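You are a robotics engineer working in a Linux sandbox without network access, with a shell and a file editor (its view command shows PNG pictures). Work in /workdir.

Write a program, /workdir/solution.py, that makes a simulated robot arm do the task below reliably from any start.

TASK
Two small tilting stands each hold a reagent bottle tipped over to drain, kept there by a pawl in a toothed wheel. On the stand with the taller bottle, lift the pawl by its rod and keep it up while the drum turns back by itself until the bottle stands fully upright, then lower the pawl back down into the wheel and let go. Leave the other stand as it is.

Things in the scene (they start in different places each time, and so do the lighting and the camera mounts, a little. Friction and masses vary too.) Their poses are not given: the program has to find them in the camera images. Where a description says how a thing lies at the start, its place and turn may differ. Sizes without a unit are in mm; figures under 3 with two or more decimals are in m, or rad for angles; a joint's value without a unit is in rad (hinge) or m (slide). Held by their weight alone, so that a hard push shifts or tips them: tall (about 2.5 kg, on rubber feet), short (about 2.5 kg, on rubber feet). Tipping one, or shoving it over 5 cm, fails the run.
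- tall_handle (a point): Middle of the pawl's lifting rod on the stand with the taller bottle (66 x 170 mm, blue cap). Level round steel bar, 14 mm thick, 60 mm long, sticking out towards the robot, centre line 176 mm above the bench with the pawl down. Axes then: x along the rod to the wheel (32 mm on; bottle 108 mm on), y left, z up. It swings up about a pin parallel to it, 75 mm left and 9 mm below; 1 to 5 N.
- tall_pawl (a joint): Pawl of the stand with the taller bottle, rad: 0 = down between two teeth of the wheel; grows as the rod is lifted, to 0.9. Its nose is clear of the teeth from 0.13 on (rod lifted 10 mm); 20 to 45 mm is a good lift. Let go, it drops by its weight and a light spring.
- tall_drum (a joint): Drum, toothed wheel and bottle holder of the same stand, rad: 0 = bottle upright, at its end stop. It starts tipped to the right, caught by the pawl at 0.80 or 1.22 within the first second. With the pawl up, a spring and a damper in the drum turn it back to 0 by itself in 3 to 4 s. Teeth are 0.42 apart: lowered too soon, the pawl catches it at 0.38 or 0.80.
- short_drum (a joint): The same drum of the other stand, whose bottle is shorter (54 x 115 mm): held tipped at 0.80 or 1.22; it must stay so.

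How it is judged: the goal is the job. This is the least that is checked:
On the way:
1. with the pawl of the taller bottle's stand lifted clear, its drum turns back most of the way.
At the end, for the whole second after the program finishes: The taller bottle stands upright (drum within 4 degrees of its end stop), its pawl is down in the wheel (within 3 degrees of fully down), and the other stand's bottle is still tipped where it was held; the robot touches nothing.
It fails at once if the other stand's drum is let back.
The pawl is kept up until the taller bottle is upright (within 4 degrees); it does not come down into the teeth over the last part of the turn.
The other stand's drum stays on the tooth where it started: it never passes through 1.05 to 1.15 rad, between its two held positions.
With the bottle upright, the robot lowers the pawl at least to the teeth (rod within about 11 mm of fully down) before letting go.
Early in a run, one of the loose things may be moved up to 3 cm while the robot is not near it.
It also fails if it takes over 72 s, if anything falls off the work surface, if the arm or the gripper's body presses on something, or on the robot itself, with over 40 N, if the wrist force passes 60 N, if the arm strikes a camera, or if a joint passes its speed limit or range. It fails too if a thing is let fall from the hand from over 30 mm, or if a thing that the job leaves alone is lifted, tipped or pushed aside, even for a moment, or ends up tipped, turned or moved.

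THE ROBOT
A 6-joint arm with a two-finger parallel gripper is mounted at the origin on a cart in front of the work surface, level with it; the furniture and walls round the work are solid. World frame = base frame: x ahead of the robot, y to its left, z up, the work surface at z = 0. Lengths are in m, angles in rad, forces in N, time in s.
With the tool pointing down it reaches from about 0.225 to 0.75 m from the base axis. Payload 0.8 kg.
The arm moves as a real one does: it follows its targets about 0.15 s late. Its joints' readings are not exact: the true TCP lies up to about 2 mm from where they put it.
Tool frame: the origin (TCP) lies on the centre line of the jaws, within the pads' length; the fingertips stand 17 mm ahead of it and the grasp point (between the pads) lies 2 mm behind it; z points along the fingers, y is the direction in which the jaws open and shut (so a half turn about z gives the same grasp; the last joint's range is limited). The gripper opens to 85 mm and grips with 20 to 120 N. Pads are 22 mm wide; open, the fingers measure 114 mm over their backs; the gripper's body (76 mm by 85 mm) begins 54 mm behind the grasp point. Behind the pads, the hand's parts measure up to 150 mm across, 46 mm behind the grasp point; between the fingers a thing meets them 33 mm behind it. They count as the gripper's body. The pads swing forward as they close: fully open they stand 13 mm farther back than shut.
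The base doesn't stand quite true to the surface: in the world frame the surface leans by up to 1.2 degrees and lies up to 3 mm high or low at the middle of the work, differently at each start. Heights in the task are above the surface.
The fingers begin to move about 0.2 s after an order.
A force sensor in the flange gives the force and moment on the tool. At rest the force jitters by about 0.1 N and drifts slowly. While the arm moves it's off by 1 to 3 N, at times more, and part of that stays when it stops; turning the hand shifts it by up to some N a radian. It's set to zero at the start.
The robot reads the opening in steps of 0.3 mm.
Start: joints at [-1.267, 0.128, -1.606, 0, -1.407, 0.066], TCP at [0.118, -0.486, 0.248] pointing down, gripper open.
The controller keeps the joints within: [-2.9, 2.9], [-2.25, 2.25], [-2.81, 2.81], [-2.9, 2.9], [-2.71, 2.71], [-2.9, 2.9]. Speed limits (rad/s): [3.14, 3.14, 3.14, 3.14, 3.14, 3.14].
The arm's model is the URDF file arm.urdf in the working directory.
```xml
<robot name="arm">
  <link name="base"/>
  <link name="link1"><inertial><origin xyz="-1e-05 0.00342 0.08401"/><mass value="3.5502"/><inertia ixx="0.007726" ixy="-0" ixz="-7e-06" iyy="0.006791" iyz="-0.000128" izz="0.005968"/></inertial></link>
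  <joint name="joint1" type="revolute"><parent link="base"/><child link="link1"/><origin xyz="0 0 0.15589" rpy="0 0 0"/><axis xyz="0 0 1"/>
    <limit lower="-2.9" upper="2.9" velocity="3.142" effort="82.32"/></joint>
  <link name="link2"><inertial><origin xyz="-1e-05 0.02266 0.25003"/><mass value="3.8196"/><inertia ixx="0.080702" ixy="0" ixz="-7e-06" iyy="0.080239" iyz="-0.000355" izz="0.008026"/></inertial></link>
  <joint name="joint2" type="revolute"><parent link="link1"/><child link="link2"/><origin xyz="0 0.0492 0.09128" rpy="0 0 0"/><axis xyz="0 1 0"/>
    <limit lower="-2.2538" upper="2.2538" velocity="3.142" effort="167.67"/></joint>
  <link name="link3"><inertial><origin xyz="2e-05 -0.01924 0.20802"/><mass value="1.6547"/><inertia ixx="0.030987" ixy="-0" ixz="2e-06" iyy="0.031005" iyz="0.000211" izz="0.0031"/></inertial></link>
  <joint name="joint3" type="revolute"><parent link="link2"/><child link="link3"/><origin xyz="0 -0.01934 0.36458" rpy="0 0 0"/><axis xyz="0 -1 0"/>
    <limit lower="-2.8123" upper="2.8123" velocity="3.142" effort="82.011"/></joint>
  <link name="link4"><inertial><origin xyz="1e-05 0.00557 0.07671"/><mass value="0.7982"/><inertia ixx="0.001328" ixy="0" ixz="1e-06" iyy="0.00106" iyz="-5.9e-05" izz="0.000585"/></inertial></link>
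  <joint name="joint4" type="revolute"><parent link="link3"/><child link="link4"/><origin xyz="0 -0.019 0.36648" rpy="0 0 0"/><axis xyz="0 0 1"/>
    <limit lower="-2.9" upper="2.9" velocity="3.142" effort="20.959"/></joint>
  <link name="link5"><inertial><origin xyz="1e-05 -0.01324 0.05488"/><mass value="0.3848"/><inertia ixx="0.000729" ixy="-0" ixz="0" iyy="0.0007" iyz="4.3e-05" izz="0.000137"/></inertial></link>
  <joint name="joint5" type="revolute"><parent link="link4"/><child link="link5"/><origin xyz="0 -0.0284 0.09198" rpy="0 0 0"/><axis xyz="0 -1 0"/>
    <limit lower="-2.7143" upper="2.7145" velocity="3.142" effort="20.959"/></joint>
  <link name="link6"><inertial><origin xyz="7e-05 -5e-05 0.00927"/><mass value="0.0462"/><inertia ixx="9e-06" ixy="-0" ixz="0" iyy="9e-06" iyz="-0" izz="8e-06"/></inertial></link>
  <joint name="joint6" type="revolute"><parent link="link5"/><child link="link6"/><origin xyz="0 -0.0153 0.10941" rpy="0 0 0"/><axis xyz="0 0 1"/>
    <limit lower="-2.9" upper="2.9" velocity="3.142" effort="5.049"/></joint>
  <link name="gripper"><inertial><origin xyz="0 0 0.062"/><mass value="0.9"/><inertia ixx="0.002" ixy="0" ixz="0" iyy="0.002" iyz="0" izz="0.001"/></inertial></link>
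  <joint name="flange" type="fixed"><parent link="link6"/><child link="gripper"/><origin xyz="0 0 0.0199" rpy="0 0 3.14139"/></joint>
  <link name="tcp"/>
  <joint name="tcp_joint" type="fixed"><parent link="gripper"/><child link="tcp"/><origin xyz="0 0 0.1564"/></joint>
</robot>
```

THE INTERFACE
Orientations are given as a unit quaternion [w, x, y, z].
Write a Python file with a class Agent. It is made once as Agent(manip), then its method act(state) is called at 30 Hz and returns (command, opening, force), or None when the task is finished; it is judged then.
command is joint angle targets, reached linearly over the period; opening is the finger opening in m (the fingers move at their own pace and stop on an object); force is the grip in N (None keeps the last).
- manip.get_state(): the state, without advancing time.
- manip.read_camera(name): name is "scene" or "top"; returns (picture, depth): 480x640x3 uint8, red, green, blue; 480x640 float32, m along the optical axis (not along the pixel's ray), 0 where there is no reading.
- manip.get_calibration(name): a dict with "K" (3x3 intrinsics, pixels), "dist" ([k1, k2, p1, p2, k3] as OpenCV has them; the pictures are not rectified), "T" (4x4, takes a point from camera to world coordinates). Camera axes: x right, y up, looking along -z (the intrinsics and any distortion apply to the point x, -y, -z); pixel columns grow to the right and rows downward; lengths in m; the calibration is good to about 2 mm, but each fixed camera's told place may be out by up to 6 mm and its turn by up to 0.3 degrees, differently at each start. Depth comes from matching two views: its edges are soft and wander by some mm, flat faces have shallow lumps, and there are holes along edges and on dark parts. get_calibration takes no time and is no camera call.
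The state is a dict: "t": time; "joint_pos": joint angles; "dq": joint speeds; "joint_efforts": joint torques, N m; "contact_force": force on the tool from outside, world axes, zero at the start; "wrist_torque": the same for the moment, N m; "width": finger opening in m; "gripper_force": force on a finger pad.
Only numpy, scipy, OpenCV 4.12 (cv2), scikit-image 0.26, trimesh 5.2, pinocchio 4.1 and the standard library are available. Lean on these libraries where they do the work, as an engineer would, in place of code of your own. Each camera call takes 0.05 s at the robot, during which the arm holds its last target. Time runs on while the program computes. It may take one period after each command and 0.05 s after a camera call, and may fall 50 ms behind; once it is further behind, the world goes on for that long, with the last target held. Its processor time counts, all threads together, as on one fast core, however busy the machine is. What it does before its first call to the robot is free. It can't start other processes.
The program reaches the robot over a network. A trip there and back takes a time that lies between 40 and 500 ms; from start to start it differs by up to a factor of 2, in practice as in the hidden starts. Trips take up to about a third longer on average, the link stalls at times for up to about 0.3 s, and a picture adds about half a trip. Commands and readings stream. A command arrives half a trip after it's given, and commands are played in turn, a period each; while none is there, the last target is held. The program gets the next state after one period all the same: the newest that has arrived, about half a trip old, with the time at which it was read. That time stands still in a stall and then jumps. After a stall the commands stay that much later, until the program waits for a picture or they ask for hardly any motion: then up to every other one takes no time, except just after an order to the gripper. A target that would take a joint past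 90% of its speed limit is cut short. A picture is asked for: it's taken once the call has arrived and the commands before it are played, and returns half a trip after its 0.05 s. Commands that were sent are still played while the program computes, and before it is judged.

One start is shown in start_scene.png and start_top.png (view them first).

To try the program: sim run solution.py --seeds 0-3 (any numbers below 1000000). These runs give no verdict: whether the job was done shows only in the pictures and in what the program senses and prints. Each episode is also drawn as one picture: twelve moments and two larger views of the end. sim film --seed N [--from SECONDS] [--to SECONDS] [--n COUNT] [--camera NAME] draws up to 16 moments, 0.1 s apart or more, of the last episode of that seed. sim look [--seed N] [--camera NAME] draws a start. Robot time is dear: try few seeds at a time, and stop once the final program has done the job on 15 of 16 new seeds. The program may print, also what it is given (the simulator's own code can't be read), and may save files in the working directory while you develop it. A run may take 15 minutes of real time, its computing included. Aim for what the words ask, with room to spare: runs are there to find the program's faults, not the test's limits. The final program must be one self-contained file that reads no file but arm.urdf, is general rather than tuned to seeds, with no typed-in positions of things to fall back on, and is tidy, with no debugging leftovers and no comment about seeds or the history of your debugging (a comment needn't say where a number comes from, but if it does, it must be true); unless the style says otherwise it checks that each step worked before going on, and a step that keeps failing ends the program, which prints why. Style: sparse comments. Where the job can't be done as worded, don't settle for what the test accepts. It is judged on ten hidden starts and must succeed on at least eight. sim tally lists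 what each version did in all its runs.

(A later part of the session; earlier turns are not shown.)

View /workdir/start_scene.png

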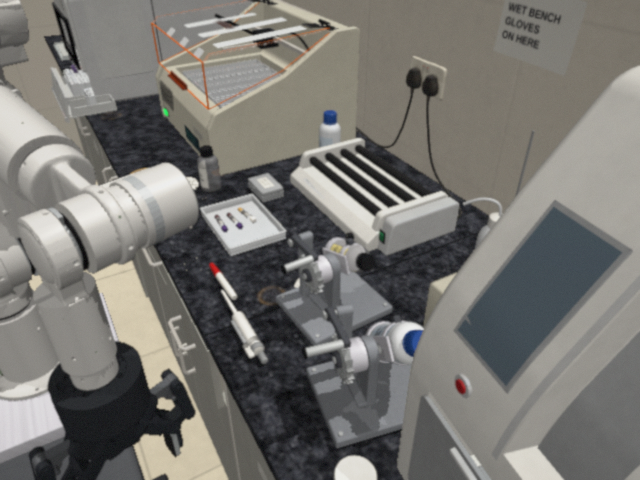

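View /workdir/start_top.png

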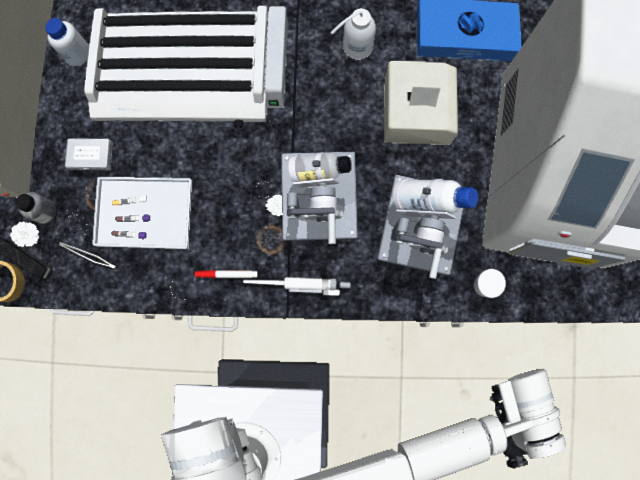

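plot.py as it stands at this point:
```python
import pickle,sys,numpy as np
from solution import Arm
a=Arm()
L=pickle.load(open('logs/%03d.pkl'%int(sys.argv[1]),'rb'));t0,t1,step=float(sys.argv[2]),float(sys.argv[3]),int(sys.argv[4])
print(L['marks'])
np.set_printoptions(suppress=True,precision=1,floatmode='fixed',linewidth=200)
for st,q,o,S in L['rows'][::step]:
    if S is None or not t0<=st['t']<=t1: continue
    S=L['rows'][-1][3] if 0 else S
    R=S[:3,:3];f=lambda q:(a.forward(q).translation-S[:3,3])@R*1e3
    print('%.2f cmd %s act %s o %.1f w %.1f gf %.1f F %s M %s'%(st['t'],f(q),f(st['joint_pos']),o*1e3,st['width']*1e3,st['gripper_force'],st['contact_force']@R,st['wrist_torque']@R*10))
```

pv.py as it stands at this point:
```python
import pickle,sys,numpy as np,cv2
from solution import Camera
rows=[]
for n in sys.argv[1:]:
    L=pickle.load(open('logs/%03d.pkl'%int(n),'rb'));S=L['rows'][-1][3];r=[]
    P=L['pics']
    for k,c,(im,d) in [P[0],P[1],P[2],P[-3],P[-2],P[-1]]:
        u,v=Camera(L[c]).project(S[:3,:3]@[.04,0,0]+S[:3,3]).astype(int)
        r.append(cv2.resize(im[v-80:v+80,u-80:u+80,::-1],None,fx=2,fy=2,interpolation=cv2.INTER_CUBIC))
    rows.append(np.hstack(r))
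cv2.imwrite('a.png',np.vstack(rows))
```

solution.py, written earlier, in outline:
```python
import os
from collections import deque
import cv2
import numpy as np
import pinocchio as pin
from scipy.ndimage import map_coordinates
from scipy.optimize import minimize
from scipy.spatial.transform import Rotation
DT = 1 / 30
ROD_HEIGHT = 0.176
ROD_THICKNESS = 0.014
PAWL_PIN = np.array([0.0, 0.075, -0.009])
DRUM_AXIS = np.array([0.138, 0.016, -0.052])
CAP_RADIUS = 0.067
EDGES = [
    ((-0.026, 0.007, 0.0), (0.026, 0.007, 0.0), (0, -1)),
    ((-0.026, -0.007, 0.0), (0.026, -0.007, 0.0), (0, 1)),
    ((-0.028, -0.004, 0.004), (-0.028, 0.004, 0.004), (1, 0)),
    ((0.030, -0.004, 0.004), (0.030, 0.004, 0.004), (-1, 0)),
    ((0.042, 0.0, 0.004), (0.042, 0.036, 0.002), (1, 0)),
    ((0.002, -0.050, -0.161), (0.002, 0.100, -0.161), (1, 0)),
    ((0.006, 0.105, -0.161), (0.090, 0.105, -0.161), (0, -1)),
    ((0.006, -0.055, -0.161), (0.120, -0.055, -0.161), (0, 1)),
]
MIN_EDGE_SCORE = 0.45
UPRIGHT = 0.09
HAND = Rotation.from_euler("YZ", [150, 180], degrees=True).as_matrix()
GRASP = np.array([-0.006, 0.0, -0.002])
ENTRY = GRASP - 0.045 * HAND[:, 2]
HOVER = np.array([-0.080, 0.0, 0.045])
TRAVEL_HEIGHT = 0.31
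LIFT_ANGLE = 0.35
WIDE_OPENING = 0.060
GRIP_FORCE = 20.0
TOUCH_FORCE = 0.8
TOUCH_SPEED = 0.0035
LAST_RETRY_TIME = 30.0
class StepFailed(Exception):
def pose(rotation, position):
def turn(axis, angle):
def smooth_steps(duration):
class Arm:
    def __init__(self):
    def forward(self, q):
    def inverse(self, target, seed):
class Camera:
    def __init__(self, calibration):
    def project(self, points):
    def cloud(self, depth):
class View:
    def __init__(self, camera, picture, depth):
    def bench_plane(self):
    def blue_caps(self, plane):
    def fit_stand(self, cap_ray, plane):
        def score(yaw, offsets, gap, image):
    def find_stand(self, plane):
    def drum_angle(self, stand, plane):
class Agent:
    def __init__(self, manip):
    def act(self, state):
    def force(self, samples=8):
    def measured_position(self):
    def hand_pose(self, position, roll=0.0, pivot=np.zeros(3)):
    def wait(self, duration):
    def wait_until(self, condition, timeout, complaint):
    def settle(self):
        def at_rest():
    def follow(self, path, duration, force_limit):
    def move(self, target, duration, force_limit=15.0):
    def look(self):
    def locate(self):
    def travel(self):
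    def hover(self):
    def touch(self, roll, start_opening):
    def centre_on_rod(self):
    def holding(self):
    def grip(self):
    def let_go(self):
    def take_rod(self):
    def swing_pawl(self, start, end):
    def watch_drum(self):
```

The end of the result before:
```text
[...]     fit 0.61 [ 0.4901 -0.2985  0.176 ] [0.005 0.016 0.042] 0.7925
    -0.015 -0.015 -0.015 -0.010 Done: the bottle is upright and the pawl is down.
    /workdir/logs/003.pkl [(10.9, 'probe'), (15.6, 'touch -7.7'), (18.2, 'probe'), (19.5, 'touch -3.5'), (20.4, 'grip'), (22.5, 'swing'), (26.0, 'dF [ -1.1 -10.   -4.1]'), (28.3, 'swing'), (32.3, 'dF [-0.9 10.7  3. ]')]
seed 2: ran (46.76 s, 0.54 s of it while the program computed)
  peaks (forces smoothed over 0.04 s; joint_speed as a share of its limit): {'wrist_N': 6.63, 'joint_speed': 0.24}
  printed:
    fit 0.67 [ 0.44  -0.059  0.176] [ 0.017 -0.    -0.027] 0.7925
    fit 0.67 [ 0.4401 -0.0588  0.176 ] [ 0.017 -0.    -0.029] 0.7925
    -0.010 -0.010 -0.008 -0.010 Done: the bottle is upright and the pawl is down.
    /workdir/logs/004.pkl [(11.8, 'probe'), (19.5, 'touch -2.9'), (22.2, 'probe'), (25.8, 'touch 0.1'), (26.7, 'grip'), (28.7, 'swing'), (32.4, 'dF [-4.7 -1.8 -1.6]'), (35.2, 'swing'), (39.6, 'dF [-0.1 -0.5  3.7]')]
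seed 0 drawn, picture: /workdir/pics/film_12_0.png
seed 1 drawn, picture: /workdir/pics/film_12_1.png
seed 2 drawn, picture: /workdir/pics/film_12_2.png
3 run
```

```bash
cd /workdir; python3 plot.py 3 15 33 6; python3 plot.py 5 20 41 9;python3 pv.py 5 3 4
```

View /workdir/a.png

```text
[(10.875, 'probe'), (15.6333, 'touch -7.7'), (18.1833, 'probe'), (19.5167, 'touch -3.5'), (20.4167, 'grip'), (22.4917, 'swing'), (26.0083, 'dF [ -1.1 -10.   -4.1]'), (28.3417, 'swing'), (32.2583, 'dF [-0.9 10.7  3. ]')]
15.22 cmd [-6.0 -0.7 -1.9] act [-6.0 -0.7 -1.9] o 28.6 w 30.8 gf 0.0 F [-0.0  9.6  1.3] M [1.4 3.0 1.5]
15.45 cmd [-6.0 -0.7 -1.9] act [-6.0 -0.7 -1.9] o 27.9 w 30.1 gf 0.1 F [0.1 9.3 1.3] M [1.3 2.8 1.5]
15.63 cmd [-6.0  7.5 -1.9] act [-6.0  7.4 -1.8] o 37.6 w 29.6 gf 0.3 F [-0.6  8.7  1.0] M [0.6 3.1 0.9]
15.83 cmd [-6.0  7.1 -1.9] act [-6.0  7.1 -1.7] o 37.6 w 28.8 gf 0.6 F [-1.2  8.4  1.3] M [-0.5  3.4  0.3]
16.01 cmd [-6.0  6.2 -1.9] act [-6.1  6.9 -1.6] o 37.6 w 28.3 gf 0.8 F [-1.8  7.7  1.6] M [-1.2  3.4 -0.2]
16.20 cmd [-6.0  4.9 -1.9] act [-6.0  6.6 -1.3] o 37.6 w 27.5 gf 0.8 F [-2.8  7.7  1.7] M [-1.2  4.4 -0.7]
16.40 cmd [-6.0  3.5 -1.9] act [-5.9  7.4 -2.1] o 37.6 w 37.5 gf 0.0 F [-0.9  9.0  1.0] M [1.4 3.0 1.5]
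16.57 cmd [-6.0  2.2 -2.0] act [-5.9  6.6 -2.0] o 37.6 w 37.5 gf 0.0 F [-0.6  9.6  1.1] M [1.2 3.0 1.5]
16.84 cmd [-6.0  1.0 -2.0] act [-5.9  4.8 -2.0] o 37.6 w 37.5 gf 0.0 F [-0.1  9.4  1.0] M [0.7 3.0 1.5]
17.04 cmd [-6.0  0.2 -2.0] act [-5.9  3.3 -2.0] o 37.6 w 37.5 gf 0.0 F [-0.6  8.4  1.9] M [0.4 2.9 1.4]
17.22 cmd [-6.0  0.0 -2.0] act [-5.9  2.1 -2.0] o 37.6 w 37.5 gf 0.0 F [-0.6  8.5  1.3] M [0.1 2.9 1.3]
17.42 cmd [-6.0  0.0 -2.0] act [-5.9  0.9 -2.1] o 37.6 w 37.5 gf 0.0 F [-0.6  7.7  1.6] M [-0.2  2.9  1.3]
17.62 cmd [-6.0  0.0 -2.0] act [-6.0  0.1 -2.1] o 37.6 w 37.5 gf 0.0 F [-0.9  8.0  2.0] M [-0.4  2.8  1.3]
17.85 cmd [-6.0  0.0 -2.0] act [-6.0  0.0 -2.0] o 37.6 w 37.5 gf 0.0 F [-0.2  8.4  2.2] M [-0.4  2.9  1.3]
18.01 cmd [-6.0  0.0 -2.0] act [-6.0  0.2 -1.9] o 37.6 w 37.5 gf 0.0 F [-0.7  8.2  2.0] M [-0.4  2.8  1.3]
18.21 cmd [-6.0  0.0 -2.0] act [-5.9  0.1 -2.0] o 23.8 w 37.5 gf 0.0 F [-0.7  7.9  2.1] M [-0.4  2.8  1.2]
18.43 cmd [-6.0  0.0 -2.0] act [-6.0 -0.0 -2.0] o 23.1 w 37.5 gf 0.0 F [-0.9  7.5  2.2] M [-0.4  2.8  1.2]
18.63 cmd [-6.0  0.0 -2.0] act [-6.0 -0.0 -2.0] o 22.4 w 37.5 gf 0.0 F [-0.6  7.8  2.3] M [-0.4  2.8  1.2]
18.83 cmd [-6.0  0.0 -2.0] act [-6.0 -0.0 -2.0] o 21.7 w 24.7 gf 0.0 F [-1.0  7.7  2.2] M [-0.3  2.8  1.2]
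19.04 cmd [-6.0  0.0 -2.0] act [-6.0 -0.0 -2.0] o 21.0 w 22.9 gf 0.0 F [-0.7  7.4  2.2] M [-0.4  2.8  1.2]
19.24 cmd [-6.0  0.0 -2.0] act [-6.0 -0.0 -2.0] o 20.3 w 22.1 gf 0.0 F [-0.7  7.7  2.3] M [-0.5  2.8  1.1]
19.40 cmd [-6.0  0.0 -2.0] act [-6.0 -0.0 -2.0] o 19.6 w 21.6 gf 0.0 F [-0.6  7.5  2.2] M [-0.4  2.8  1.1]
19.55 cmd [-6.0  3.5  7.5] act [-6.0  3.5  7.7] o 29.3 w 21.1 gf 0.0 F [-0.7  7.5  2.3] M [-0.4  2.8  1.1]
19.75 cmd [-6.0  2.6  5.2] act [-6.0  3.5  7.7] o 29.3 w 20.3 gf 0.0 F [-0.7  7.4  2.3] M [-0.4  2.8  1.1]
20.03 cmd [-6.0  1.3  1.6] act [-6.0  3.5  7.7] o 29.3 w 19.5 gf 0.0 F [-0.8  7.3  2.4] M [-0.4  2.8  1.2]
20.23 cmd [-6.0  0.3 -1.3] act [-6.1  3.4  6.7] o 29.3 w 29.0 gf 0.0 F [-0.9  7.8  2.0] M [-0.4  2.9  1.2]
20.45 cmd [-6.0  0.0 -2.0] act [-5.7  1.7  3.9] o 29.3 w 29.3 gf 0.0 F [0.2 7.4 1.3] M [-0.4  2.9  1.1]
20.65 cmd [-6.0  0.0 -2.0] act [-5.8  0.6  0.2] o 29.3 w 29.3 gf 0.0 F [-0.5  6.6  2.4] M [-0.4  2.8  1.0]
20.81 cmd [-6.0  0.0 -2.0] act [-6.0  0.1 -1.6] o 26.8 w 29.3 gf 0.0 F [-0.9  6.6  2.6] M [-0.4  2.7  1.1]
21.02 cmd [-6.0  0.0 -2.0] act [-6.0 -0.0 -1.9] o 23.8 w 29.3 gf 0.0 F [-0.8  6.8  2.2] M [-0.3  2.8  1.0]
21.22 cmd [-6.0  0.0 -2.0] act [-6.0  0.0 -2.0] o 20.8 w 29.3 gf 0.0 F [-0.5  6.8  2.3] M [-0.4  2.8  1.0]
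21.43 cmd [-6.0  0.0 -2.0] act [-6.0  0.0 -1.9] o 17.8 w 26.5 gf 0.0 F [-0.5  6.9  2.2] M [-0.3  2.8  1.0]
21.63 cmd [-6.0  0.0 -2.0] act [-5.9  0.3 -2.1] o 14.8 w 23.4 gf 1.4 F [-1.0  9.6  3.2] M [3.7 2.9 3.1]
21.80 cmd [-6.0  0.0 -2.0] act [-6.0  1.1 -2.3] o 11.8 w 21.1 gf 3.2 F [-0.7 13.8  4.7] M [8.9 2.0 5.7]
22.03 cmd [-6.0  0.0 -2.0] act [-5.9  1.8 -2.5] o 8.8 w 18.5 gf 4.0 F [-1.8 15.3  5.6] M [11.1  1.9  6.9]
22.20 cmd [-6.0  0.0 -2.0] act [-5.8  1.9 -2.5] o 0.0 w 16.2 gf 16.4 F [-2.2 15.4  6.4] M [11.7  2.1  7.1]
22.39 cmd [-6.0  0.0 -2.0] act [-5.8  1.9 -2.4] o 0.0 w 15.9 gf 19.4 F [-2.1 15.3  6.2] M [11.6  2.1  7.1]
22.63 cmd [-6.0  0.0 -1.8] act [-5.8  1.9 -2.5] o 0.0 w 15.9 gf 19.4 F [-2.2 15.3  6.2] M [11.6  2.1  7.1]
22.85 cmd [-6.0  0.1 -0.7] act [-5.8  1.9 -2.5] o 0.0 w 15.9 gf 19.4 F [-2.1 15.2  6.1] M [11.5  2.1  7.0]
23.05 cmd [-6.0  0.3  1.1] act [-5.8  1.9 -2.4] o 0.0 w 15.9 gf 19.4 F [-2.2 15.6  6.2] M [11.6  2.1  7.1]
23.25 cmd [-6.0  0.7  3.4] act [-5.9  2.0 -2.5] o 0.0 w 15.9 gf 19.4 F [-1.4 13.9  5.7] M [10.0  2.0  6.2]
23.35 cmd [-6.0  1.2  6.2] act [-5.9  2.0 -2.3] o 0.0 w 15.9 gf 19.5 F [-0.9 13.2  4.1] M [9.1 1.6 5.7]
23.62 cmd [-6.0  1.9  9.2] act [-6.1  2.0 -0.7] o 0.0 w 15.9 gf 19.6 F [ 1.7 11.8  0.3] M [7.7 0.9 4.7]
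23.80 cmd [-6.0  2.7 12.2] act [-6.1  2.0  1.6] o 0.0 w 15.9 gf 19.6 F [ 2.0 11.6 -0.2] M [7.5 1.2 4.7]
24.03 cmd [-6.0  3.7 15.2] act [-6.1  2.2  5.3] o 0.0 w 15.9 gf 19.6 F [ 2.0 12.6 -0.7] M [7.6 1.4 4.8]
24.20 cmd [-6.0  4.6 17.9] act [-6.1  2.4  8.3] o 0.0 w 15.9 gf 19.6 F [ 1.0 12.7  0.6] M [7.7 1.7 5.0]
24.45 cmd [-6.0  5.5 20.1] act [-6.1  2.9 12.5] o 0.0 w 15.9 gf 19.6 F [ 1.0 12.3  0.0] M [7.4 2.0 4.8]
24.58 cmd [-6.0  6.3 21.9] act [-6.1  3.4 14.6] o 0.0 w 15.9 gf 19.6 F [ 1.1 12.6 -0.9] M [6.8 2.4 4.5]
24.85 cmd [-6.0  6.8 23.0] act [-6.1  4.3 18.5] o 0.0 w 15.9 gf 19.5 F [ 0.3 10.4  0.3] M [4.8 3.1 3.1]
25.04 cmd [-6.0  6.9 23.3] act [-6.2  5.0 20.7] o 0.0 w 15.9 gf 19.5 F [-0.4  9.6  0.2] M [3.0 3.8 1.9]
25.23 cmd [-6.0  6.9 23.3] act [-6.2  5.6 22.4] o 0.0 w 15.9 gf 19.4 F [-1.7  8.8  1.2] M [0.8 4.3 0.6]
25.35 cmd [-6.0  6.9 23.3] act [-6.2  5.9 23.2] o 0.0 w 15.9 gf 19.4 F [-1.9  7.8  0.7] M [-0.5  4.8 -0.2]
25.64 cmd [-6.0  6.9 23.3] act [-6.2  6.2 23.7] o 0.0 w 15.9 gf 19.4 F [-2.7  5.9  1.7] M [-3.1  5.6 -2.1]
25.84 cmd [-6.0  6.9 23.3] act [-6.1  6.3 23.7] o 0.0 w 15.9 gf 19.4 F [-3.2  5.2  2.1] M [-4.6  6.0 -3.1]
26.04 cmd [-6.0  6.9 23.3] act [-6.1  6.3 23.7] o 0.0 w 15.9 gf 19.4 F [-3.3  5.1  2.2] M [-4.7  6.0 -3.0]
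26.24 cmd [-6.0  6.9 23.3] act [-6.1  6.3 23.7] o 0.0 w 15.9 gf 19.4 F [-3.2  5.2  2.1] M [-4.6  6.0 -3.1]
26.94 cmd [-6.0  6.9 23.3] act [-6.1  6.3 23.7] o 0.0 w 15.9 gf 19.4 F [-3.4  5.2  2.0] M [-4.6  6.0 -3.1]
27.09 cmd [-6.0  6.9 23.3] act [-6.1  6.3 23.7] o 0.0 w 15.9 gf 19.4 F [-3.4  5.2  2.1] M [-4.6  6.0 -3.1]
27.96 cmd [-6.0  6.9 23.3] act [-6.1  6.3 23.7] o 0.0 w 15.9 gf 19.4 F [-3.3  5.3  2.3] M [-4.6  6.0 -3.1]
28.14 cmd [-6.0  6.9 23.3] act [-6.1  6.3 23.7] o 0.0 w 15.9 gf 19.4 F [-3.3  5.0  2.2] M [-4.7  6.0 -3.1]
28.93 cmd [-6.0  6.9 23.2] act [-6.1  6.3 23.7] o 0.0 w 15.9 gf 19.4 F [-3.3  5.1  2.2] M [-4.6  6.0 -3.0]
29.12 cmd [-6.0  6.6 22.5] act [-6.1  6.3 23.7] o 0.0 w 15.9 gf 19.4 F [-3.3  5.3  2.1] M [-4.7  6.0 -3.1]
29.32 cmd [-6.0  5.9 21.1] act [-6.1  6.3 23.7] o 0.0 w 15.9 gf 19.4 F [-3.3  5.0  1.8] M [-4.6  6.0 -3.1]
29.50 cmd [-6.0  5.1 19.1] act [-6.1  6.4 23.7] o 0.0 w 15.9 gf 19.4 F [-4.1  3.9  2.9] M [-7.1  6.5 -4.5]
29.71 cmd [-6.0  4.1 16.5] act [-6.1  6.3 23.1] o 0.0 w 15.9 gf 19.4 F [-3.8  3.5  3.2] M [-6.8  6.7 -4.4]
29.92 cmd [-6.0  3.2 13.7] act [-6.1  5.7 21.4] o 0.0 w 15.9 gf 19.4 F [-4.3  3.6  3.0] M [-5.9  6.5 -3.7]
30.11 cmd [-6.0  2.3 10.7] act [-6.0  5.1 19.2] o 0.0 w 15.9 gf 19.5 F [-4.4  4.7  3.3] M [-5.1  6.2 -3.0]
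30.25 cmd [-6.0  1.5  7.7] act [-6.0  4.5 17.3] o 0.0 w 15.9 gf 19.5 F [-3.7  5.9  3.0] M [-4.3  6.1 -2.3]
30.52 cmd [-6.0  0.9  4.8] act [-6.0  3.5 13.0] o 0.0 w 15.9 gf 19.5 F [-2.9  6.0  2.3] M [-2.3  5.9 -1.0]
30.73 cmd [-6.0  0.5  2.2] act [-6.0  2.8  9.4] o 0.0 w 15.9 gf 19.5 F [-2.4  8.6  1.6] M [0.4 5.5 0.7]
30.90 cmd [-6.0  0.2  0.1] act [-5.9  2.5  6.7] o 0.0 w 15.9 gf 19.6 F [-1.9  9.0  1.5] M [2.8 5.1 2.0]
31.12 cmd [-6.0  0.1 -1.4] act [-5.9  2.1  3.5] o 0.0 w 15.9 gf 19.7 F [-1.4 11.3  1.1] M [6.2 4.5 4.0]
31.32 cmd [-6.0  0.0 -2.0] act [-5.9  1.9  1.0] o 0.0 w 15.9 gf 19.7 F [-1.6 13.3  0.6] M [8.7 4.3 5.2]
31.48 cmd [-6.0  0.0 -2.0] act [-5.8  1.9 -0.6] o 0.0 w 15.9 gf 19.7 F [-1.1 13.6  1.5] M [9.2 4.2 5.5]
31.69 cmd [-6.0  0.0 -2.0] act [-5.7  1.8 -1.8] o 0.0 w 15.9 gf 19.6 F [-3.3 15.0  3.5] M [10.6  4.5  6.5]
31.90 cmd [-6.0  0.0 -2.0] act [-5.7  1.8 -1.9] o 0.0 w 15.9 gf 19.6 F [-4.3 15.7  5.2] M [11.4  4.8  7.1]
32.12 cmd [-6.0  0.0 -2.0] act [-5.7  1.8 -1.9] o 0.0 w 15.9 gf 19.6 F [-4.1 15.8  5.1] M [11.2  4.9  7.0]
32.33 cmd [-6.0  0.0 -2.0] act [-5.7  1.8 -1.9] o 60.0 w 15.9 gf 19.6 F [-4.4 15.6  5.4] M [11.1  4.9  7.0]
32.50 cmd [-6.0  0.0 -2.0] act [-5.7  1.8 -1.9] o 60.0 w 15.9 gf 19.6 F [-4.2 15.7  5.2] M [11.2  4.9  7.0]
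32.70 cmd [-6.0  0.0 -2.0] act [-5.7  1.8 -1.9] o 60.0 w 15.9 gf 19.6 F [-4.3 15.8  5.4] M [11.2  4.9  7.0]
32.90 cmd [-6.0  0.0 -2.0] act [-5.4 -0.6 -1.2] o 60.0 w 32.9 gf 0.0 F [-0.4  7.2  2.7] M [-0.5  2.7  1.0]
[(11.7, 'probe'), (20.4583, 'touch -1.1'), (23.1333, 'probe'), (26.2917, 'touch 0.9'), (27.0583, 'grip'), (29.0333, 'swing'), (32.725, 'dF [-4.4 -3.7 -1.6]'), (35.3833, 'swing'), (39.65, 'dF [1.1 4.8 4. ]')]
20.22 cmd [-6.0 -0.7 -1.9] act [-6.0 -0.7 -1.9] o 14.2 w 17.0 gf 0.0 F [-10.9  -5.3  -4.9] M [ 0.4  7.5 -1.1]
20.56 cmd [-6.0  0.5 -1.9] act [-5.9  0.4 -1.8] o 30.0 w 15.9 gf 0.9 F [-11.5  -7.4  -4.8] M [-2.3  8.8 -3.2]
20.79 cmd [-6.0  0.4 -1.9] act [-5.9  0.2 -1.6] o 30.0 w 14.9 gf 2.0 F [-13.2  -9.8  -4.5] M [-5.7 10.8 -6.1]
21.17 cmd [-6.0  0.3 -1.9] act [-5.9 -0.2 -1.4] o 30.0 w 13.9 gf 6.0 F [-14.3  -9.4  -3.6] M [-5.9 11.7 -5.9]
21.38 cmd [-6.0  0.2 -2.0] act [-5.5  1.0 -1.9] o 30.0 w 30.1 gf 0.0 F [-10.9  -4.9  -4.1] M [ 0.3  7.3 -1.0]
21.75 cmd [-6.0  0.0 -2.0] act [-5.7  0.5 -1.9] o 30.0 w 30.1 gf 0.0 F [-9.9 -3.2 -4.5] M [-0.1  7.1 -0.5]
22.02 cmd [-6.0  0.0 -2.0] act [-5.7  0.3 -1.9] o 30.0 w 30.1 gf 0.0 F [-11.1  -3.9  -4.1] M [-0.7  7.4 -0.3]
22.35 cmd [-6.0  0.0 -2.0] act [-5.9  0.0 -2.1] o 30.0 w 30.1 gf 0.0 F [-10.7  -3.1  -4.0] M [-1.2  7.0  0.2]
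22.59 cmd [-6.0  0.0 -2.0] act [-6.0 -0.1 -2.1] o 30.0 w 30.1 gf 0.0 F [-11.1  -3.7  -3.7] M [-1.4  7.2  0.2]
22.96 cmd [-6.0  0.0 -2.0] act [-6.0  0.1 -2.0] o 30.0 w 30.1 gf 0.0 F [-10.7  -3.2  -4.1] M [-1.4  7.1  0.3]
23.25 cmd [-6.0  0.0 -2.0] act [-6.0  0.0 -2.0] o 23.4 w 30.1 gf 0.0 F [-10.7  -3.5  -4.0] M [-1.4  7.1  0.3]
23.55 cmd [-6.0  0.0 -2.0] act [-6.0 -0.0 -2.0] o 22.4 w 30.1 gf 0.0 F [-10.7  -3.4  -3.9] M [-1.4  7.1  0.3]
23.85 cmd [-6.0  0.0 -2.0] act [-6.0 -0.0 -2.0] o 21.3 w 24.2 gf 0.0 F [-10.7  -3.5  -4.2] M [-1.4  7.1  0.3]
24.06 cmd [-6.0  0.0 -2.0] act [-6.0 -0.0 -2.0] o 20.3 w 23.1 gf 0.0 F [-10.8  -3.6  -4.2] M [-1.4  7.1  0.3]
24.46 cmd [-6.0  0.0 -2.0] act [-6.0  0.0 -2.0] o 19.2 w 21.6 gf 0.0 F [-10.8  -3.7  -4.2] M [-1.5  7.1  0.3]
24.73 cmd [-6.0  0.0 -2.0] act [-6.0 -0.0 -2.0] o 18.2 w 21.1 gf 0.0 F [-10.9  -3.5  -4.0] M [-1.5  7.2  0.3]
24.99 cmd [-6.0  0.0 -2.0] act [-6.0 -0.0 -2.0] o 17.1 w 20.3 gf 0.0 F [-11.0  -3.6  -4.1] M [-1.4  7.1  0.3]
25.36 cmd [-6.0  0.0 -2.0] act [-6.0 -0.0 -2.0] o 16.1 w 19.0 gf 0.0 F [-10.7  -3.5  -4.3] M [-1.4  7.2  0.3]
25.66 cmd [-6.0  0.0 -2.0] act [-6.0  0.0 -2.0] o 15.0 w 18.0 gf 0.0 F [-10.7  -3.5  -4.2] M [-1.5  7.2  0.3]
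25.78 cmd [-6.0  0.0 -2.0] act [-6.0  0.0 -2.0] o 14.0 w 17.5 gf 0.0 F [-10.6  -3.4  -4.0] M [-1.4  7.1  0.3]
26.23 cmd [-6.0  0.0 -2.0] act [-6.0  0.2 -2.0] o 12.9 w 15.9 gf 0.5 F [-11.0  -2.8  -3.8] M [-0.1  6.9  1.2]
26.54 cmd [-6.0 -0.7 -3.9] act [-6.0 -0.3 -4.6] o 23.7 w 14.9 gf 1.4 F [-11.3  -0.9  -3.1] M [2.8 6.6 3.1]
26.86 cmd [-6.0 -0.2 -2.5] act [-6.0 -0.0 -4.6] o 23.7 w 13.9 gf 5.7 F [-11.5  -0.1  -2.8] M [4.5 6.2 4.6]
27.09 cmd [-6.0 -0.0 -2.0] act [-6.0  0.0 -4.6] o 23.7 w 13.4 gf 19.4 F [-11.7  -0.3  -2.3] M [4.4 6.3 5.5]
27.36 cmd [-6.0 -0.0 -2.0] act [-6.1 -0.8 -4.3] o 22.7 w 23.6 gf 0.0 F [-10.8  -3.7  -4.4] M [-1.6  7.1  0.3]
27.70 cmd [-6.0 -0.0 -2.0] act [-6.2 -0.4 -2.3] o 18.2 w 23.6 gf 0.0 F [-11.0  -3.4  -4.2] M [-1.4  7.1  0.4]
28.02 cmd [-6.0 -0.0 -2.0] act [-6.0 -0.1 -2.0] o 13.7 w 23.6 gf 0.0 F [-11.3  -3.4  -4.1] M [-1.4  7.3  0.4]
28.36 cmd [-6.0 -0.0 -2.0] act [-6.0 -0.0 -2.0] o 9.2 w 19.3 gf 0.0 F [-11.2  -3.3  -3.9] M [-1.4  7.3  0.4]
28.42 cmd [-6.0 -0.0 -2.0] act [-6.0 -0.0 -2.0] o 0.0 w 18.2 gf 0.0 F [-11.5  -3.1  -3.8] M [-1.4  7.3  0.4]
28.97 cmd [-6.0 -0.0 -2.0] act [-6.0  0.2 -2.0] o 0.0 w 13.4 gf 19.6 F [-11.5  -2.5  -3.4] M [-0.3  7.3  2.9]
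29.25 cmd [-6.0  0.0 -1.5] act [-6.0  0.2 -2.0] o 0.0 w 13.4 gf 19.6 F [-11.8  -2.2  -3.4] M [-0.3  7.4  2.9]
29.56 cmd [-6.0  0.3  0.7] act [-6.0  0.2 -2.0] o 0.0 w 13.4 gf 19.6 F [-11.7  -2.3  -3.4] M [-0.3  7.3  2.9]
29.81 cmd [-6.0  0.9  4.3] act [-6.0  0.2 -2.0] o 0.0 w 13.4 gf 19.6 F [-11.6  -2.4  -3.3] M [-0.5  7.5  2.8]
30.12 cmd [-6.0  1.8  8.7] act [-6.0  0.3 -1.1] o 0.0 w 13.4 gf 19.5 F [-11.4  -2.6  -5.4] M [0.1 9.2 2.8]
30.46 cmd [-6.0  3.0 13.2] act [-6.0  0.6  2.0] o 0.0 w 13.4 gf 19.6 F [-11.2  -3.5  -6.3] M [0.5 9.7 2.7]
30.69 cmd [-6.0  4.5 17.4] act [-6.1  1.1  5.0] o 0.0 w 13.4 gf 19.6 F [-12.0  -2.6  -5.7] M [ 1.2 10.1  2.7]
31.04 cmd [-6.0  5.8 20.8] act [-6.1  2.1 10.3] o 0.0 w 13.4 gf 19.7 F [-12.4  -3.7  -6.1] M [ 1.3 10.8  2.1]
31.37 cmd [-6.0  6.7 22.9] act [-6.1  3.5 15.1] o 0.0 w 13.4 gf 19.7 F [-13.7  -4.1  -5.5] M [ 1.2 11.6  1.1]
31.64 cmd [-6.0  6.9 23.3] act [-6.1  4.8 18.7] o 0.0 w 13.4 gf 19.7 F [-14.1  -4.6  -4.9] M [ 0.7 12.3 -0.1]
31.82 cmd [-6.0  6.9 23.3] act [-6.2  5.6 20.5] o 0.0 w 13.4 gf 19.7 F [-13.7  -5.5  -5.0] M [ 0.3 12.9 -0.9]
32.24 cmd [-6.0  6.9 23.3] act [-6.2  6.7 23.1] o 0.0 w 13.4 gf 19.7 F [-15.7  -6.3  -5.4] M [-0.8 14.6 -2.6]
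32.55 cmd [-6.0  6.9 23.3] act [-6.2  6.8 23.2] o 0.0 w 13.4 gf 19.8 F [-15.9  -6.2  -5.0] M [-0.6 14.9 -2.5]
32.87 cmd [-6.0  6.9 23.3] act [-6.2  6.8 23.2] o 0.0 w 13.4 gf 19.8 F [-15.7  -6.2  -4.7] M [-0.6 14.9 -2.5]
33.76 cmd [-6.0  6.9 23.3] act [-6.1  6.8 23.2] o 0.0 w 13.4 gf 19.8 F [-16.0  -6.1  -4.7] M [-0.6 14.9 -2.6]
34.14 cmd [-6.0  6.9 23.3] act [-6.1  6.8 23.3] o 0.0 w 13.4 gf 19.8 F [-16.0  -6.4  -4.8] M [-0.7 14.9 -2.6]
35.20 cmd [-6.0  6.9 23.3] act [-6.1  6.8 23.2] o 0.0 w 13.4 gf 19.8 F [-16.0  -6.2  -4.8] M [-0.6 14.9 -2.6]
36.27 cmd [-6.0  6.8 23.0] act [-6.2  6.8 23.2] o 0.0 w 13.4 gf 19.8 F [-16.1  -6.3  -4.6] M [-0.6 14.8 -2.6]
36.58 cmd [-6.0  5.9 21.1] act [-6.2  6.8 23.2] o 0.0 w 13.4 gf 19.8 F [-16.0  -6.3  -4.6] M [-0.6 14.9 -2.6]
36.86 cmd [-6.0  4.6 17.9] act [-6.1  6.8 23.2] o 0.0 w 13.4 gf 19.7 F [-16.8  -7.8  -4.1] M [-2.9 15.5 -4.4]
37.18 cmd [-6.0  3.2 13.7] act [-6.1  6.3 21.9] o 0.0 w 13.4 gf 19.7 F [-16.6  -8.1  -4.0] M [-3.1 15.4 -4.2]
37.42 cmd [-6.0  1.9  9.2] act [-6.1  5.3 19.6] o 0.0 w 13.4 gf 19.7 F [-15.6  -7.7  -4.1] M [-2.9 14.8 -3.3]
37.72 cmd [-6.0  0.9  4.8] act [-6.0  3.9 16.0] o 0.0 w 13.4 gf 19.8 F [-16.1  -6.8  -3.9] M [-2.4 14.5 -2.0]
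38.08 cmd [-6.0  0.3  1.1] act [-6.0  2.3 10.4] o 0.0 w 13.4 gf 19.8 F [-15.4  -6.1  -3.9] M [-2.6 14.1 -0.8]
38.33 cmd [-6.0  0.1 -1.4] act [-6.0  1.4  6.6] o 0.0 w 13.4 gf 19.9 F [-13.8  -5.1  -3.9] M [-1.8 12.9  0.4]
38.65 cmd [-6.0 -0.0 -2.0] act [-5.9  0.6  2.3] o 0.0 w 13.4 gf 19.9 F [-13.9  -3.7  -5.0] M [-1.5 12.3  1.7]
38.97 cmd [-6.0 -0.0 -2.0] act [-5.9  0.2 -0.8] o 0.0 w 13.4 gf 19.9 F [-12.7  -2.9  -4.3] M [-1.1 11.3  2.3]
39.27 cmd [-6.0 -0.0 -2.0] act [-5.9  0.0 -1.6] o 0.0 w 13.4 gf 20.2 F [-14.7  -1.7  -1.7] M [ 0.5 11.0  3.7]
39.58 cmd [-6.0 -0.0 -2.0] act [-5.9  0.0 -1.7] o 0.0 w 13.4 gf 20.3 F [-14.8  -1.3  -0.6] M [ 1.2 10.4  4.1]
39.88 cmd [-6.0 -0.0 -2.0] act [-5.9  0.0 -1.8] o 60.0 w 13.4 gf 20.4 F [-14.6  -0.8   0.3] M [1.6 9.6 4.4]
40.19 cmd [-6.0 -0.0 -2.0] act [-5.8  0.0 -1.8] o 60.0 w 13.4 gf 20.4 F [-14.3  -0.9   0.8] M [1.9 9.0 4.5]
40.49 cmd [-6.0 -0.0 -2.0] act [-5.7 -0.2 -2.1] o 60.0 w 36.5 gf 0.0 F [-10.7  -2.6  -3.3] M [-1.0  7.0  0.5]
40.69 cmd [-6.6 -0.0 -0.9] act [-5.7 -0.2 -2.1] o 60.0 w 59.9 gf 0.0 F [-10.8  -2.5  -2.9] M [-1.0  6.9  0.5]
```

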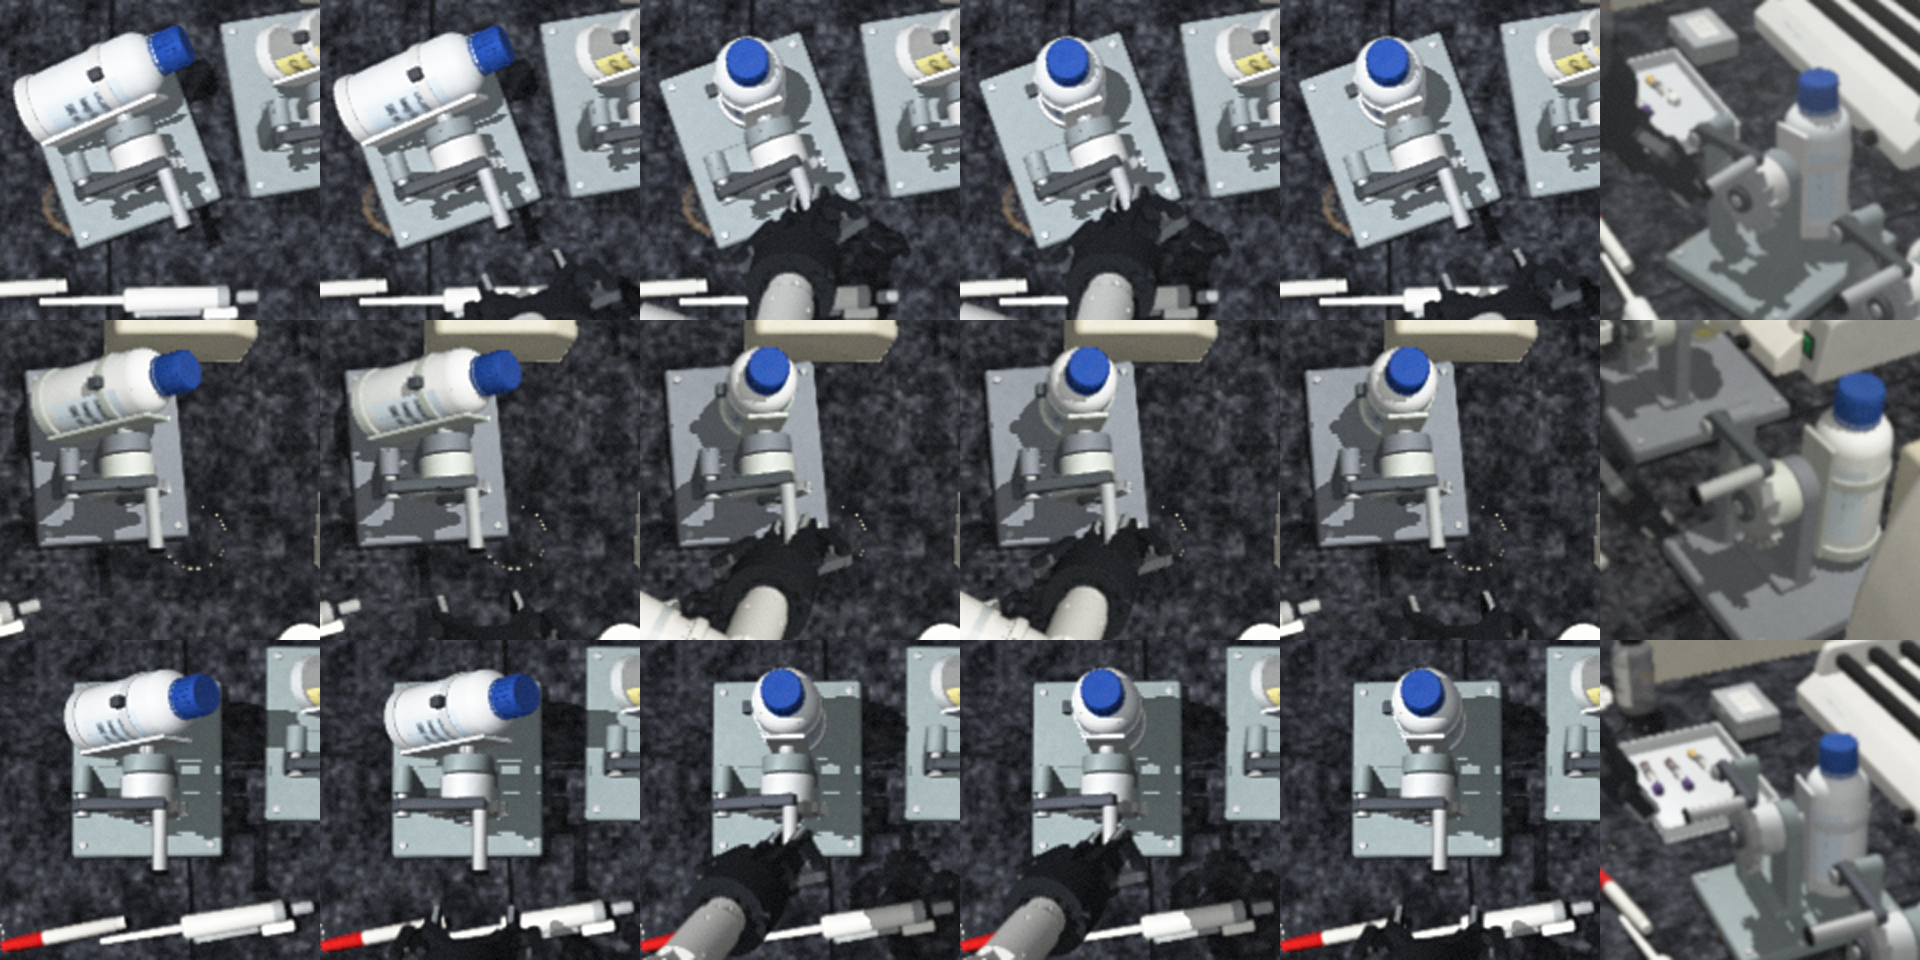

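```bash
cd /workdir; cat > pads.py <<'E'
import pickle,sys,numpy as np,cv2
from solution import *
a=Arm();rows=[]
for n in sys.argv[1:]:
    L=pickle.load(open('logs/%03d.pkl'%int(n),'rb'));c=Camera(L['top'])
    g=np.array([r[0]['gripper_force'] for r in L['rows'] if r[0]['t']<14]);print('free gf max',abs(g).max())
    k,_,(im,d)=L['pics'][1];st=L['rows'][k][0];T=a.forward(st['joint_pos']);S=L['rows'][k][3]
    X,Y=np.meshgrid(np.arange(.13,-.03,-.0004),np.arange(.06,-.06,-.0004),indexing='ij')
    P=np.stack([X,Y,0*X],-1)@S[:3,:3].T+T.translation
    o=cv2.remap(im[...,::-1].copy(),c.project(P).astype(np.float32),None,cv2.INTER_CUBIC)
    o=(255*(o/255.)**.6).astype(np.uint8)
    for k in range(0,400,25): o[k,::4]=(0,0,255) if k==325 else (0,200,0)
    o[::4,150]=(0,0,255);o[::4,75]=(0,0,255);o[::4,225]=(0,0,255)
    rows.append(o)
while len(rows)%6 and len(rows)>6: rows.append(0*o)
cv2.imwrite('a.png',np.vstack([np.hstack(rows[i:i+6]) for i in range(0,len(rows),6)]))
E
python3 pads.py 5 3 4
```

View /workdir/a.png

```text
free gf max 0.0
free gf max 0.0
free gf max 0.0
```

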